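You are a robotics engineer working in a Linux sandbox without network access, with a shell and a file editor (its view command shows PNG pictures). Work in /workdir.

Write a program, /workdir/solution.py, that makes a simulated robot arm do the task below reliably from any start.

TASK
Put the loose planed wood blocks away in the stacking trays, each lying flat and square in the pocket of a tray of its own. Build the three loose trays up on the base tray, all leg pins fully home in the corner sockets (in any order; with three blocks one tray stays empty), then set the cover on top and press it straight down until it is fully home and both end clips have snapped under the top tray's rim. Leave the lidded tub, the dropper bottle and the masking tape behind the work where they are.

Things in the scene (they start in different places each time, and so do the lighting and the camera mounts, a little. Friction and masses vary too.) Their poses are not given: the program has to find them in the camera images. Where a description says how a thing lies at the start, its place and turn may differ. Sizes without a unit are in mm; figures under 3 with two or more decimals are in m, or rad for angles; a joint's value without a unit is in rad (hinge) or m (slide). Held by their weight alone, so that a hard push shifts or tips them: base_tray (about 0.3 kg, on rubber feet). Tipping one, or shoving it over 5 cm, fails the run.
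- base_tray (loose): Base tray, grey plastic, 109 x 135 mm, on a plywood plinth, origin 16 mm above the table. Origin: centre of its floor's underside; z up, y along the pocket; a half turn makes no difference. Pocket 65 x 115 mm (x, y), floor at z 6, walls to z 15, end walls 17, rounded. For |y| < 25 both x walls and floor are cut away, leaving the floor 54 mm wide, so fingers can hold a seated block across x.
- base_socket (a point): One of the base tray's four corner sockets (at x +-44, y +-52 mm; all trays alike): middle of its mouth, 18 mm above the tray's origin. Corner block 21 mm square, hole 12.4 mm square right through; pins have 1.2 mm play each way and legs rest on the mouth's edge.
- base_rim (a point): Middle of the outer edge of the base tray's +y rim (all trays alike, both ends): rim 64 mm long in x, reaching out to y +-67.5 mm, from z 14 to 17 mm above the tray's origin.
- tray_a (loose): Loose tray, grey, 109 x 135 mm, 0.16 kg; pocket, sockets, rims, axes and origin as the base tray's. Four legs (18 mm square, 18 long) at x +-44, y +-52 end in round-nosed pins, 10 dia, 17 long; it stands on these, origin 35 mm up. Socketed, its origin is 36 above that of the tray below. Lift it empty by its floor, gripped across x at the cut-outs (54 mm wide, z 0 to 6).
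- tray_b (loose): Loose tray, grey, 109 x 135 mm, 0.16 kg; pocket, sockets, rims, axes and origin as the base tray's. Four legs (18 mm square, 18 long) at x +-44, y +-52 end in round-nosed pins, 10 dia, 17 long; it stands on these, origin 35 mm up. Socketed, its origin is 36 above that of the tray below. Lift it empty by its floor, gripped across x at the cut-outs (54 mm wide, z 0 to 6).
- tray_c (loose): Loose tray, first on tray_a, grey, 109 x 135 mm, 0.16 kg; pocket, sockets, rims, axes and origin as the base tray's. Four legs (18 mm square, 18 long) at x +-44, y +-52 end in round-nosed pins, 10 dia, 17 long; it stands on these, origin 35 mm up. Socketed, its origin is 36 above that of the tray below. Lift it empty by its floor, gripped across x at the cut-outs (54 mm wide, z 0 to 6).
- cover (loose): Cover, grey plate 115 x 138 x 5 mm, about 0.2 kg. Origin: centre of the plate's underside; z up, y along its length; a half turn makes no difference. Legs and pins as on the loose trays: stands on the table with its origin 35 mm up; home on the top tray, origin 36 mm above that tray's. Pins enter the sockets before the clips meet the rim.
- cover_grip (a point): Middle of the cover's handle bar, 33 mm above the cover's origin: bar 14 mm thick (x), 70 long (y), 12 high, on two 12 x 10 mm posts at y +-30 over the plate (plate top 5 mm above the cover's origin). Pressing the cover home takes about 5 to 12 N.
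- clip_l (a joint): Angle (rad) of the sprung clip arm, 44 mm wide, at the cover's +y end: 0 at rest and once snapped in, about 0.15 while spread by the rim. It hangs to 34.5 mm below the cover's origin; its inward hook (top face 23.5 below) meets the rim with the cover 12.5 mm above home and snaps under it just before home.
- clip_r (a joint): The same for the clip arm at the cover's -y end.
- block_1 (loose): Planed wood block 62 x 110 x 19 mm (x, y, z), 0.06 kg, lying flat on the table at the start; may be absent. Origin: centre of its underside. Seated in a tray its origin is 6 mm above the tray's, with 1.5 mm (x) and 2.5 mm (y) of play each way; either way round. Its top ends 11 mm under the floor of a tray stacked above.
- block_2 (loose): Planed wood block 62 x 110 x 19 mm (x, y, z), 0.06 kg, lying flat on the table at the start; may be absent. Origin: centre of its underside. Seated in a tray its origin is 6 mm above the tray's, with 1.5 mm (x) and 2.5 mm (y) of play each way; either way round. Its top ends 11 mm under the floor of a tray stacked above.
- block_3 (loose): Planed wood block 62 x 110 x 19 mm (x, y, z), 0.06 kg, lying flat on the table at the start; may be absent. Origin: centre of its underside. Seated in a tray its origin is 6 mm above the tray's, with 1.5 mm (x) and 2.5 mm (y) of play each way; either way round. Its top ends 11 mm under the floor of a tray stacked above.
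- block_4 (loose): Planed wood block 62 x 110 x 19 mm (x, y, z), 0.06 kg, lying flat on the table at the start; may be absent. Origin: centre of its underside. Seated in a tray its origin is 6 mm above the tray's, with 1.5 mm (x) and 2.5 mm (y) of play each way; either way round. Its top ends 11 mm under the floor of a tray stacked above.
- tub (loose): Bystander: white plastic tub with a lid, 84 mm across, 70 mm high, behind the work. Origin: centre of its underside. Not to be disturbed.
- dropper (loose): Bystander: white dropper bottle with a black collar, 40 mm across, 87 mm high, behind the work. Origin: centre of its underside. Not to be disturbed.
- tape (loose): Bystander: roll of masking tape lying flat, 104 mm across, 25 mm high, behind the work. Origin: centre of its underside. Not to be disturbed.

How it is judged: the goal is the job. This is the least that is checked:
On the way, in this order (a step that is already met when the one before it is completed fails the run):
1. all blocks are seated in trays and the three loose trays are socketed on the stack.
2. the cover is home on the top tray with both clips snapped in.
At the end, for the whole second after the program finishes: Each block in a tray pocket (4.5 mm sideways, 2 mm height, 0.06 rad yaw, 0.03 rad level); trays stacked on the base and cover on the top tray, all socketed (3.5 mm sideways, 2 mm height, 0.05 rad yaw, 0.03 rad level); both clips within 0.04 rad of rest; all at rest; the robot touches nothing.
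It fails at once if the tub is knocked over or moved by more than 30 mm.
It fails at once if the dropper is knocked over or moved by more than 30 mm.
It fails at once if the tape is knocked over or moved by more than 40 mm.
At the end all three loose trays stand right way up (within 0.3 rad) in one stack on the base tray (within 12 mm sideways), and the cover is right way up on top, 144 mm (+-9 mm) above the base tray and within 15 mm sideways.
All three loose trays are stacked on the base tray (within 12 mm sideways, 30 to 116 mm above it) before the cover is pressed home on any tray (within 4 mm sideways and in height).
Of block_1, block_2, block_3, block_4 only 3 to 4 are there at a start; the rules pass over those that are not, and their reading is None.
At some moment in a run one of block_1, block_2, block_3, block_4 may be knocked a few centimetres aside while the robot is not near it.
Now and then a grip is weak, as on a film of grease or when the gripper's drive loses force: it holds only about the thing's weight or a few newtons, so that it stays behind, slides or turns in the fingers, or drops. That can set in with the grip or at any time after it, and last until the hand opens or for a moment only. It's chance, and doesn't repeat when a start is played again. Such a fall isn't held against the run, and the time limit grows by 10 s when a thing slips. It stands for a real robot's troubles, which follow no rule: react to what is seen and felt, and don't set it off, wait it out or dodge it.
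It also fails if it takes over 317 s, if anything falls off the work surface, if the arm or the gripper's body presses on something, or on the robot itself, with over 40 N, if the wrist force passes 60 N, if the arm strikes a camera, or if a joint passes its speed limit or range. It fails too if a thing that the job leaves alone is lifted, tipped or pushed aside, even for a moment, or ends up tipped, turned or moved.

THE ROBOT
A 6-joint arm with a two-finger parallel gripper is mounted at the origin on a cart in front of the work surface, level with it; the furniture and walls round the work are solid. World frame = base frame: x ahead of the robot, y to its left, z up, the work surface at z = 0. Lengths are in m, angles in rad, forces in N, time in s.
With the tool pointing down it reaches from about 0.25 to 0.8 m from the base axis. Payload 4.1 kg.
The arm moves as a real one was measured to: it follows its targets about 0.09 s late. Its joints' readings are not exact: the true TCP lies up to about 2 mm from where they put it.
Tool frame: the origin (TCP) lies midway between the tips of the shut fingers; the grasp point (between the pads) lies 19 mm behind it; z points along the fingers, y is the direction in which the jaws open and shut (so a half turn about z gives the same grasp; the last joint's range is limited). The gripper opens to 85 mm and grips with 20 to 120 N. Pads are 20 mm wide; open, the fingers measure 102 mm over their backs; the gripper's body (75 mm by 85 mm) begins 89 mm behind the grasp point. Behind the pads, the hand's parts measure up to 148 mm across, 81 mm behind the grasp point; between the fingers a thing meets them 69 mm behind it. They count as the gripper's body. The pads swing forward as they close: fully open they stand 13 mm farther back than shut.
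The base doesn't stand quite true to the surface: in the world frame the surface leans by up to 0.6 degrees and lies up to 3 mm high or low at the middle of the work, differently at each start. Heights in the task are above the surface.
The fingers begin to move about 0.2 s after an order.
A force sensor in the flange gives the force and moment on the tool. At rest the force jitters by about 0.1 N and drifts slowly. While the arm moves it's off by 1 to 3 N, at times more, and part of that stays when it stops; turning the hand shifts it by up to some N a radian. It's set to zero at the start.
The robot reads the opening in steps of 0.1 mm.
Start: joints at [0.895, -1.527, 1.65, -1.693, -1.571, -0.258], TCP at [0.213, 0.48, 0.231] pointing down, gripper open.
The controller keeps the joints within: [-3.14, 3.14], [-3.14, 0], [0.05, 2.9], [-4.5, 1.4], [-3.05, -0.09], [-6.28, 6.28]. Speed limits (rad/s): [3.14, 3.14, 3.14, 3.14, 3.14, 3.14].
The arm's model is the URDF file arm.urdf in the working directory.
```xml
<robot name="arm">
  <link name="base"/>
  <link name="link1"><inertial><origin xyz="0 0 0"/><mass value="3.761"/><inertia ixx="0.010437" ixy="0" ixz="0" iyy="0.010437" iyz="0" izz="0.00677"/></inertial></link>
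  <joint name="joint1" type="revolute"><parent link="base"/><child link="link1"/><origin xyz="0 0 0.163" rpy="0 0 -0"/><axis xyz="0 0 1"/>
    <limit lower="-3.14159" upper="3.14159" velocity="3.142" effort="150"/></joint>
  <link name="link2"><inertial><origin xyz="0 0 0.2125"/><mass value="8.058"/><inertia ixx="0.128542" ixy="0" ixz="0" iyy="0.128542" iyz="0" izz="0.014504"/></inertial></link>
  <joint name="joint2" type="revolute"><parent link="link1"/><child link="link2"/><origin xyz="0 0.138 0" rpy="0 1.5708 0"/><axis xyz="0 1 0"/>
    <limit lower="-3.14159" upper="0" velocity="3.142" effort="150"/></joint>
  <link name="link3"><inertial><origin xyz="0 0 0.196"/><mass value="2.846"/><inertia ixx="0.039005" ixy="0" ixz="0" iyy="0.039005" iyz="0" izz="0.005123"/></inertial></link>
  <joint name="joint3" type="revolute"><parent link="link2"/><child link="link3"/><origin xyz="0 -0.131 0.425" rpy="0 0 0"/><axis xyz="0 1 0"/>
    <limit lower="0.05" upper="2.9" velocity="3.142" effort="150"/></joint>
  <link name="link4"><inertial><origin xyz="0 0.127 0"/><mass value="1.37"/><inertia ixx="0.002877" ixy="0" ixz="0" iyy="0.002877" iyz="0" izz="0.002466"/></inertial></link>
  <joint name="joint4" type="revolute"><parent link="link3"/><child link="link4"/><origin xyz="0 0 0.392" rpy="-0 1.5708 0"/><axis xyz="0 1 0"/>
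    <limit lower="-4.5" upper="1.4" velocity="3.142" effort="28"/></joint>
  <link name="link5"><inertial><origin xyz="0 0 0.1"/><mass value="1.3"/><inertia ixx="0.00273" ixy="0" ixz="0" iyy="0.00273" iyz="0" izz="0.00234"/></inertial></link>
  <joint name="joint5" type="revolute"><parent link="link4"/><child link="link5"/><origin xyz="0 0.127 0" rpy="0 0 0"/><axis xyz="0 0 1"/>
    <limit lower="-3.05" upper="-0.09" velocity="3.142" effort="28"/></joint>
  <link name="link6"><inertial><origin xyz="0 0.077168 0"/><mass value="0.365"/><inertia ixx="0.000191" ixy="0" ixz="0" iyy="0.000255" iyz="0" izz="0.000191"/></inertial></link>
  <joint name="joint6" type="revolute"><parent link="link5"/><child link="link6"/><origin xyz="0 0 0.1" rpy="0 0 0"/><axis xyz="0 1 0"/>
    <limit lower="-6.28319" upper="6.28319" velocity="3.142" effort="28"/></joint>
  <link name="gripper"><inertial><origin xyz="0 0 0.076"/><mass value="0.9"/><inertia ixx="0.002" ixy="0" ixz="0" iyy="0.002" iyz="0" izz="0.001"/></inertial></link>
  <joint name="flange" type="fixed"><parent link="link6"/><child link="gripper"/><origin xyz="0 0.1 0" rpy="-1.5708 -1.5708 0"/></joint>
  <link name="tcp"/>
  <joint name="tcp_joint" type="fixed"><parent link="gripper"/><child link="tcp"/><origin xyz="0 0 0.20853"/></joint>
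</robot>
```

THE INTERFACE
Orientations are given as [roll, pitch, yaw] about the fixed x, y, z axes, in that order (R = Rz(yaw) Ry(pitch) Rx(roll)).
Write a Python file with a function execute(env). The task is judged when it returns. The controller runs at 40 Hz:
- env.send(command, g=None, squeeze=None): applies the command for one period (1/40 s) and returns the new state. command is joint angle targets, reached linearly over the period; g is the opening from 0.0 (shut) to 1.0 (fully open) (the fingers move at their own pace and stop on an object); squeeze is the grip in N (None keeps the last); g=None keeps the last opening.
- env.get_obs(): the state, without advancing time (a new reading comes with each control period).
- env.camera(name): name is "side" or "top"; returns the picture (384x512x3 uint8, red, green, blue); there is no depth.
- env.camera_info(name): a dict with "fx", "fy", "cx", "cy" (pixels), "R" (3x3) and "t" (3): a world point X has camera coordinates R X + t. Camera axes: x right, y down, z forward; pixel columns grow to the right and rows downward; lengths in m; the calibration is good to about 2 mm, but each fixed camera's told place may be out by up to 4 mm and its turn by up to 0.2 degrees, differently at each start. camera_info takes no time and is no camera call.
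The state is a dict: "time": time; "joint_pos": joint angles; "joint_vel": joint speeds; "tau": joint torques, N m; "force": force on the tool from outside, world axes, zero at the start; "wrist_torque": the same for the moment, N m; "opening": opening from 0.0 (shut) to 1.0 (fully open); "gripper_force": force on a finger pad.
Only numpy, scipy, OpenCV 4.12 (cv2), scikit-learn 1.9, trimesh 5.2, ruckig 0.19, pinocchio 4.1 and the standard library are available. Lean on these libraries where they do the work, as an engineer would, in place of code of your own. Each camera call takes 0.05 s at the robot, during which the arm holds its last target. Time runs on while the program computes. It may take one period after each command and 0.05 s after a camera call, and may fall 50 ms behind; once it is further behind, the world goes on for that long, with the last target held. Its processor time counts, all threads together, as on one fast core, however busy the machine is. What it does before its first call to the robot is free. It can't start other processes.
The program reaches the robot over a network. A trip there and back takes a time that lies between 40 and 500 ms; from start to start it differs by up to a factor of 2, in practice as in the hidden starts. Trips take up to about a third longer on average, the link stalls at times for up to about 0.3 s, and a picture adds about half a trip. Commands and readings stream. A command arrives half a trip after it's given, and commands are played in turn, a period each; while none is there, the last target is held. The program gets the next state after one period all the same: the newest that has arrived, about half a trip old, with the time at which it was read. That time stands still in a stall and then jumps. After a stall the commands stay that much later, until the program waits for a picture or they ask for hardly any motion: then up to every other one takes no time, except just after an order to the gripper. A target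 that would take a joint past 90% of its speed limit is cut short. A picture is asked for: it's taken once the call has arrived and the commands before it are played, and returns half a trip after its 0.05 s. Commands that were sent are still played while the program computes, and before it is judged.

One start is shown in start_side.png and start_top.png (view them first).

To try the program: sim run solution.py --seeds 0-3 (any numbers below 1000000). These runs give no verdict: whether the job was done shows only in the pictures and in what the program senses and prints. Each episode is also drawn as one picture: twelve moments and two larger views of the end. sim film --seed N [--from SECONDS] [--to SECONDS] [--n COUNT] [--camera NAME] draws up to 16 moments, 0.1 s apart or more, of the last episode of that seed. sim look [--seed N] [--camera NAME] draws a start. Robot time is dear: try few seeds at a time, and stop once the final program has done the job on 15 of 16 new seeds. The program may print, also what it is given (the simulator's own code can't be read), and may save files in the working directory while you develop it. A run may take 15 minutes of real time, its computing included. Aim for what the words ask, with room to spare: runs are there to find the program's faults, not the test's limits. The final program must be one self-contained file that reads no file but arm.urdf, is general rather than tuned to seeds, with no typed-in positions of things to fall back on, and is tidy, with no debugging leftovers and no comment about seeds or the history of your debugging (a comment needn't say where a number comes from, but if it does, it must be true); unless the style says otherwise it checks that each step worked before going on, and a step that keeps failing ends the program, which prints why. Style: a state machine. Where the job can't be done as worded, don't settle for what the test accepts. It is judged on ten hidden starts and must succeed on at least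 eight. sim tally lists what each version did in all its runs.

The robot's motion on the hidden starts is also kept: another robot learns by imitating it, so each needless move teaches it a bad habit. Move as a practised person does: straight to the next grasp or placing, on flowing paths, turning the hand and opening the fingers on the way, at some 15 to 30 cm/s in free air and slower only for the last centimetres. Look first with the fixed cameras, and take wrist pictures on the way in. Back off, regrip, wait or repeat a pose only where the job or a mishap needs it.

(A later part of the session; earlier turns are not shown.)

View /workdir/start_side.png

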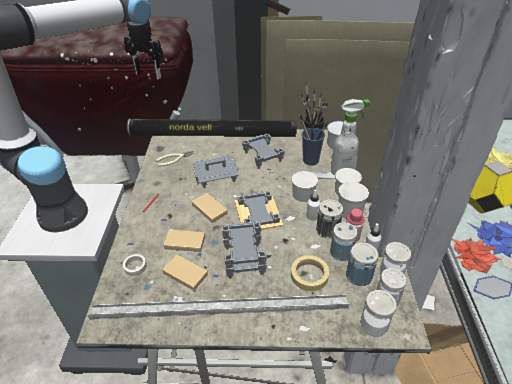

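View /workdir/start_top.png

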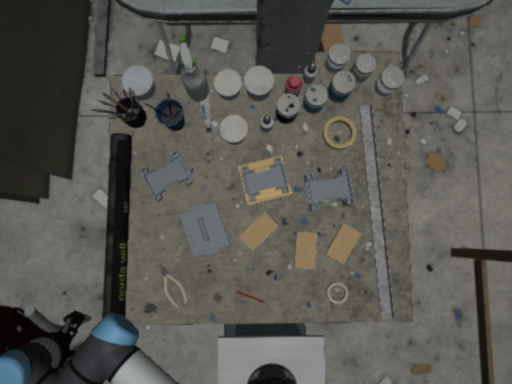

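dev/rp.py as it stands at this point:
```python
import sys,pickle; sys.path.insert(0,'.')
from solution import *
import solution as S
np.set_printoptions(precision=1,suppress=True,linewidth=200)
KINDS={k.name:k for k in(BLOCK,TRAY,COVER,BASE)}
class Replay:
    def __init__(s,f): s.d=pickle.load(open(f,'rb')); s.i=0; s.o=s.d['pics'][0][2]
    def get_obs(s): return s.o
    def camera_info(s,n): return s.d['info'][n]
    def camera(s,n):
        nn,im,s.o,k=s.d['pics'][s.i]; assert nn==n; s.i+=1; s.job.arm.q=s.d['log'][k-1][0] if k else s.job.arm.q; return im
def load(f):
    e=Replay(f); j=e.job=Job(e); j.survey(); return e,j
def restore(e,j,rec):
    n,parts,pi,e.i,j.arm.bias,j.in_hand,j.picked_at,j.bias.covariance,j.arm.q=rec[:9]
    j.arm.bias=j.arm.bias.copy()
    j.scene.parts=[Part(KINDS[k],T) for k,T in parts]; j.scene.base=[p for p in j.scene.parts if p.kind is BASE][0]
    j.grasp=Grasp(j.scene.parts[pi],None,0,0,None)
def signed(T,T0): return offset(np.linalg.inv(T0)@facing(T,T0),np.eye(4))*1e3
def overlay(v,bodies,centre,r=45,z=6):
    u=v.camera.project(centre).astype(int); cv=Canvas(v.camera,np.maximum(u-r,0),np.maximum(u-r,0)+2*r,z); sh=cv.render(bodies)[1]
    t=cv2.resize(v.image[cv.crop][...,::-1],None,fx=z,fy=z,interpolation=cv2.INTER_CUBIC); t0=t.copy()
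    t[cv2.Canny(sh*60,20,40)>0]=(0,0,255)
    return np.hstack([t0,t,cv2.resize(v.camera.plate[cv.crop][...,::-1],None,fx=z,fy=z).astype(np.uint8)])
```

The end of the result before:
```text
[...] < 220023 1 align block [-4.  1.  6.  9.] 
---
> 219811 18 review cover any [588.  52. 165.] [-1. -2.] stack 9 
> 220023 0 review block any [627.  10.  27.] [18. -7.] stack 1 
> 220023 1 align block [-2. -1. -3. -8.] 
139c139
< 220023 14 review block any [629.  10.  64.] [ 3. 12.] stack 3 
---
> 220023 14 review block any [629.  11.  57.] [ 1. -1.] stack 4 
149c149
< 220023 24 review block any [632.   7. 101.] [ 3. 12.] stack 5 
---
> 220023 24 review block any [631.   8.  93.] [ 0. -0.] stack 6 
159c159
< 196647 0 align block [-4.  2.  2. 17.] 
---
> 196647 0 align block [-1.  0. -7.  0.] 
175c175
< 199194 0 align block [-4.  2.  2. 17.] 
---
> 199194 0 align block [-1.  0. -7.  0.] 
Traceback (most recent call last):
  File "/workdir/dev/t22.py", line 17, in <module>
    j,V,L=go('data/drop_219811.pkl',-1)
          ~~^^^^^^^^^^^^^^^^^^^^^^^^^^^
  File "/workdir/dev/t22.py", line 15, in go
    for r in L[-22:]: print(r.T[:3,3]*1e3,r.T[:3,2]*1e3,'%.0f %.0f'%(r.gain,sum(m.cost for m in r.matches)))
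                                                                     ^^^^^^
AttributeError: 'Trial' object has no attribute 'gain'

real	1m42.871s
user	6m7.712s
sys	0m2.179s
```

```bash
cd /workdir && grep -E "201534|196647 [01] |183662 1[6-9]|183780|207210" /tmp/new.txt; echo; paste -d'>' <(grep -E "cover" /tmp/old.txt) <(grep -E "cover" /tmp/new.txt | cut -d'|' -f2); echo; paste -d'>' <(grep -E "align tray" /tmp/old.txt|cut -d'|' -f2) <(grep -E "align tray" /tmp/new.txt | cut -d'|' -f2) | tr '\n' ';'; ls data/*196647* data/*201534* data/*183662*; cat dev/fault.py; cat > dev/t24.py <<'E'
from rp import *
import glob
e,j=load(glob.glob('data/*201534.pkl')[0]); restore(e,j,e.d['extra']['rev'][3]); v=j.look('side'); T=j.measure_held(v)
A=overlay(v,[(BLOCK.shape,T)],T[:3,3]); print(v and e.o['opening']*85, e.o['gripper_force'])
e,j=load(glob.glob('data/*183662.pkl')[0]); restore(e,j,e.d['extra']['rev'][19]); e.i+=2; V=[j.look(n) for n in j.cameras]
cv2.imwrite('/tmp/a.png',np.vstack([A,cv2.resize(np.hstack([v.image[...,::-1] for v in V]),(1620,607))]))
E
OMP_NUM_THREADS=1 python dev/t24.py
```

View /tmp/a.png

```text
183662 16 review block flat [530. 134.   1.] [ 1. -1.] stack 6 | 5.2 4.0 5.2
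183662 17 FAIL the tray has fallen over and cannot be righted |
183662 18 review block flat [530. 130.   1.] [ 1. -1.] stack 5 | 5.7 5.4 5.2
183662 19 review tray LOSTany [674. 215.  36.] [ 1. -1.] stack 5 | 5.8 2.0 0.3
183780 0 review block any [564. 122.  24.] [-2. -2.] stack 2 | 15.5 9.9 15.8
183780 1 review tray any [593. 171.  47.] [12. 19.] stack 2 | 11.4 6.0 10.1
183780 2 align tray [1. 2. 0. 0.] | 4.8
183780 3 align tray [-1.  0.  0.  0.] | 5.7
183780 4 align block [ 1. -1.  0.  0.] | 31.5
183780 5 align tray [0. 0. 0. 0.] | 10.6
183780 6 align block [0. 1. 0. 0.] | 35.6
183780 7 align tray [0. 0. 0. 0.] | 11.7
183780 8 align block [0. 1. 0. 0.] | 37.8
183780 9 review cover any [461. 192.  37.] [ 0. -1.] stack 8 | 8.2 4.5 11.5
201534 0 align block [ 3. -1.  0.  0.] | 25.5
201534 1 review tray flat [ 638. -190.   69.] [-0. -1.] stack 2 | 5.5 4.9 8.7
201534 2 align tray [0. 1. 0. 0.] | 16.3
201534 3 align block [ 13.   3. -29.   0.] | 1.6 3.1
201534 4 align block [ 11.  14. -13.  26.] | 1.7 3.4
201534 5 review block any [500.  25.  -1.] [-0. -1.] stack 3 | 20.7 6.5 11.6
201534 6 review block flat [501.  24.  -1.] [-0. -1.] stack 3 | 9.8 7.0 11.9
201534 7 align block [ 0. -1.  0.  0.] | 27.6
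201534 8 align tray [0. 0. 0. 0.] | 12.6
201534 9 align block [0. 0. 0. 0.] | 36.5
201534 10 align tray [ 0. -1.  0.  0.] | 12.2
201534 11 align block [ 0. -1.  0.  0.] | 36.4
201534 12 align cover None | -0.3 -0.3
201534 13 review cover any [592. 182.  35.] [-0. -1.] stack 8 | 5.2 8.0 20.1
201534 14 align cover [ 0. -2.  0.  0.] | 18.7
207210 0 review block any [638.   5.  20.] [1. 0.] stack 2 | 16.7 10.1 16.4
207210 1 align tray [-1. -2.  0.  0.] | 11.8
207210 2 review block flat [527.  78.  -1.] [1. 0.] stack 3 | 10.2 7.7 11.5
207210 3 align block [1. 0. 0. 0.] | 25.8
207210 4 review tray any [618. -32.  76.] [ 1. -0.] stack 4 | 11.4 4.9 10.9
207210 5 align tray [-2. -1.  0.  0.] | 8.4
207210 6 align block [-1. -1.  0.  0.] | 27.6
207210 7 align tray [-1.  1.  0.  0.] | 11.2
207210 8 align cover [0. 0. 0. 0.] | 8.1
196647 0 align block [-1.  0. -7.  0.] | 23.3 32.3
196647 1 align tray [1. 1. 0. 0.] | 11.9

183662 15 review cover flat [451. 295.  38.] [ 1. -1.] stack 8 | 7.4 5.2 9.0> 7.4 5.2 9.0
183780 9 review cover any [461. 192.  37.] [ 0. -1.] stack 8 | 8.2 4.5 11.5> 8.2 4.5 11.5
183843 9 align cover [1. 3. 0. 0.] | 8.3> 8.3
201534 12 align cover None | -0.3 -0.3> -0.3 -0.3
201534 13 review cover any [592. 182.  35.] [-0. -1.] stack 8 | 5.2 8.0 20.1> 5.2 8.0 20.1
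201534 14 align cover [ 0. -2.  0.  0.] | 18.7> 18.7
201557 14 align cover [ 0. -1.  0.  0.] | 15.8> 15.8
207210 8 align cover [0. 0. 0. 0.] | 8.1> 8.1
215107 11 align cover [0. 1. 0. 0.] | 15.5> 15.5
219811 17 align cover [0. 1. 0. 0.] | 9.9> 9.9
219811 18 FAIL the cover has fallen over and cannot be righted |> 11.7 3.8 11.9
220023 32 align cover [0. 0. 0. 0.] | 8.0> 8.0
220023 33 review cover any [631.   7. 164.] [-0. -7.] stack 8 | 9.9 9.0 9.8> 8.9 9.0 8.9
196658 12 align cover [0. 1. 0. 0.] | 8.6> 8.6
199194 10 review cover flat [ 637. -122.   34.] [-0. -1.] stack 7 | 4.5 6.5 8.1> 4.5 6.5 8.1
199194 11 align cover [0. 1. 0. 0.] | 9.6> 9.6
173084 6 align cover [ 0. -1.  0.  0.] | 6.9> 6.9
178204 6 align cover [0. 0. 0. 0.] | 8.3> 8.3
178205 8 align cover [1. 2. 0. 0.] | 8.4> 8.4
178205 9 align cover [  0.  -3.  -4. -11.] | 4.4 8.4> 4.4 8.4
178205 10 align cover [0. 2. 0. 0.] | 7.7> 7.7
178205 11 align cover [  0.  -3.  -3. -12.] | 4.2 8.2> 4.2 8.2
178205 12 align cover [0. 1. 0. 0.] | 8.3> 8.3
178205 14 review cover any [624.   7. 160.] [-0.  0.] stack 8 | 3.8 3.8 3.7> 3.8 3.8 3.3
178205 16 review cover flat [624.   7. 160.] [-0.  0.] stack 8 | 4.3 4.3 3.7> 4.3 4.3 3.3
178227 8 align cover [-1. -1.  0.  0.] | 15.6> 15.6
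178229 6 align cover [ 0. -1.  0.  0.] | 5.8> 5.8
178229 7 align cover [0. 1. 0. 0.] | 4.7> 4.7
178229 8 align cover [1. 0. 0. 0.] | 2.2> 2.2
178229 9 align cover [0. 1. 0. 0.] | 2.5> 2.5
194848 8 align cover [1. 1. 0. 0.] | 19.8> 19.8
194855 6 align cover [ 0. -1.  0.  0.] | 22.4> 22.4
194856 6 align cover [0. 1. 0. 0.] | 10.5> 10.5
194861 7 align cover [ 0. -1.  0.  0.] | 21.0> 21.0

 12.9> 12.9; 2.1 2.9> 2.1 2.9; 12.8> 12.8; 1.9> 1.9; 3.0> 3.0; 1.7> 1.7; 4.8> 4.8; 5.7> 5.7; 10.6> 10.6; 11.7> 11.7; 12.0> 12.0; 13.4> 13.4; 2.8> 2.8; 16.3> 16.3; 12.6> 12.6; 12.2> 12.2; -0.2 0.1> -0.2 0.1; 14.4> 14.4; 16.5> 16.5; -0.4 -0.1> -0.4 -0.2; 16.7> 16.7; 11.8> 11.8; 8.4> 8.4; 11.2> 11.2; 12.6> 12.6; 10.8> 10.8; 10.4> 10.4; 0.2 7.1> 0.2 7.1; 6.7> 6.7; 4.4> 4.4; 2.4 8.8> 2.4 8.8; 12.7> 12.7; 10.9> 10.9; 14.6> 14.6; 11.9> 11.9; 12.8> 12.8; 10.7> 10.7; 11.7> 11.7; 11.4> 11.4; 8.8> 8.8; 8.4> 8.4; 12.0> 12.0; 12.1> 12.1; 12.1> 12.1; 11.9> 11.9; 11.4> 11.4; 11.0> 11.0; 10.5> 10.5; 12.0> 12.0; 10.9> 10.9; 11.0> 11.0; 11.1> 11.1; 10.4> 10.4; 6.0> 6.0; 5.4> 5.4; 14.7 15.2> 14.7 15.2; 14.7> 14.7; 15.3> 15.3; 15.1> 15.1; 6.8> 6.8; 7.9> 7.9; 6.1> 6.1; 13.4> 13.4; 16.9> 16.9; 17.4> 17.4; 20.9> 20.9; 14.7> 14.7; 23.3> 23.3; 13.8> 13.8; 16.5> 16.5; 18.0> 18.0; 16.5> 16.5; 13.9> 13.9; 16.1> 16.1;data/drop_183662.pkl
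data/drop_201534.pkl
data/fault_196647.pkl
import sys; sys.path[:0]=['/workdir','/workdir/dev']
import numpy as np, dbg, solution as S
def execute(env):
    done=set()
    def once(k):
        r=k not in done; done.add(k); return r
    def hook(job,state):
        n=len(job.scene.stack()) if job.scene else 0
        # believe the first block hangs 6 mm higher than it does (as after an unnoticed sink)
        if state is S.State.ALIGN and n==1 and once('sink'):
            print('   INJECT sink'); job.in_hand=np.linalg.inv(job.arm.target)@S.raised(job.arm.target@job.in_hand,.006)
        # tray measured 6 mm off, twice -> set down
        if state is S.State.INSERT and n==2 and (once('a') or once('b')):
            print('   INJECT offset'); job.in_hand=job.in_hand@S.pose(y=.006)
        # off-centre block grip -> park and regrip
        if state is S.State.APPROACH and n==3 and once('off'):
            print('   INJECT off-centre'); job.grasp.T[1,3]=.022; job.to_stack=False
        if state is S.State.PRESS and once('press'): S.PRESS_FORCE=4.5; print('   INJECT weak press')
        if state is S.State.RELEASE: S.PRESS_FORCE=22.
    dbg.execute(env,hook,'fault')
66.721018735363 0.0
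```

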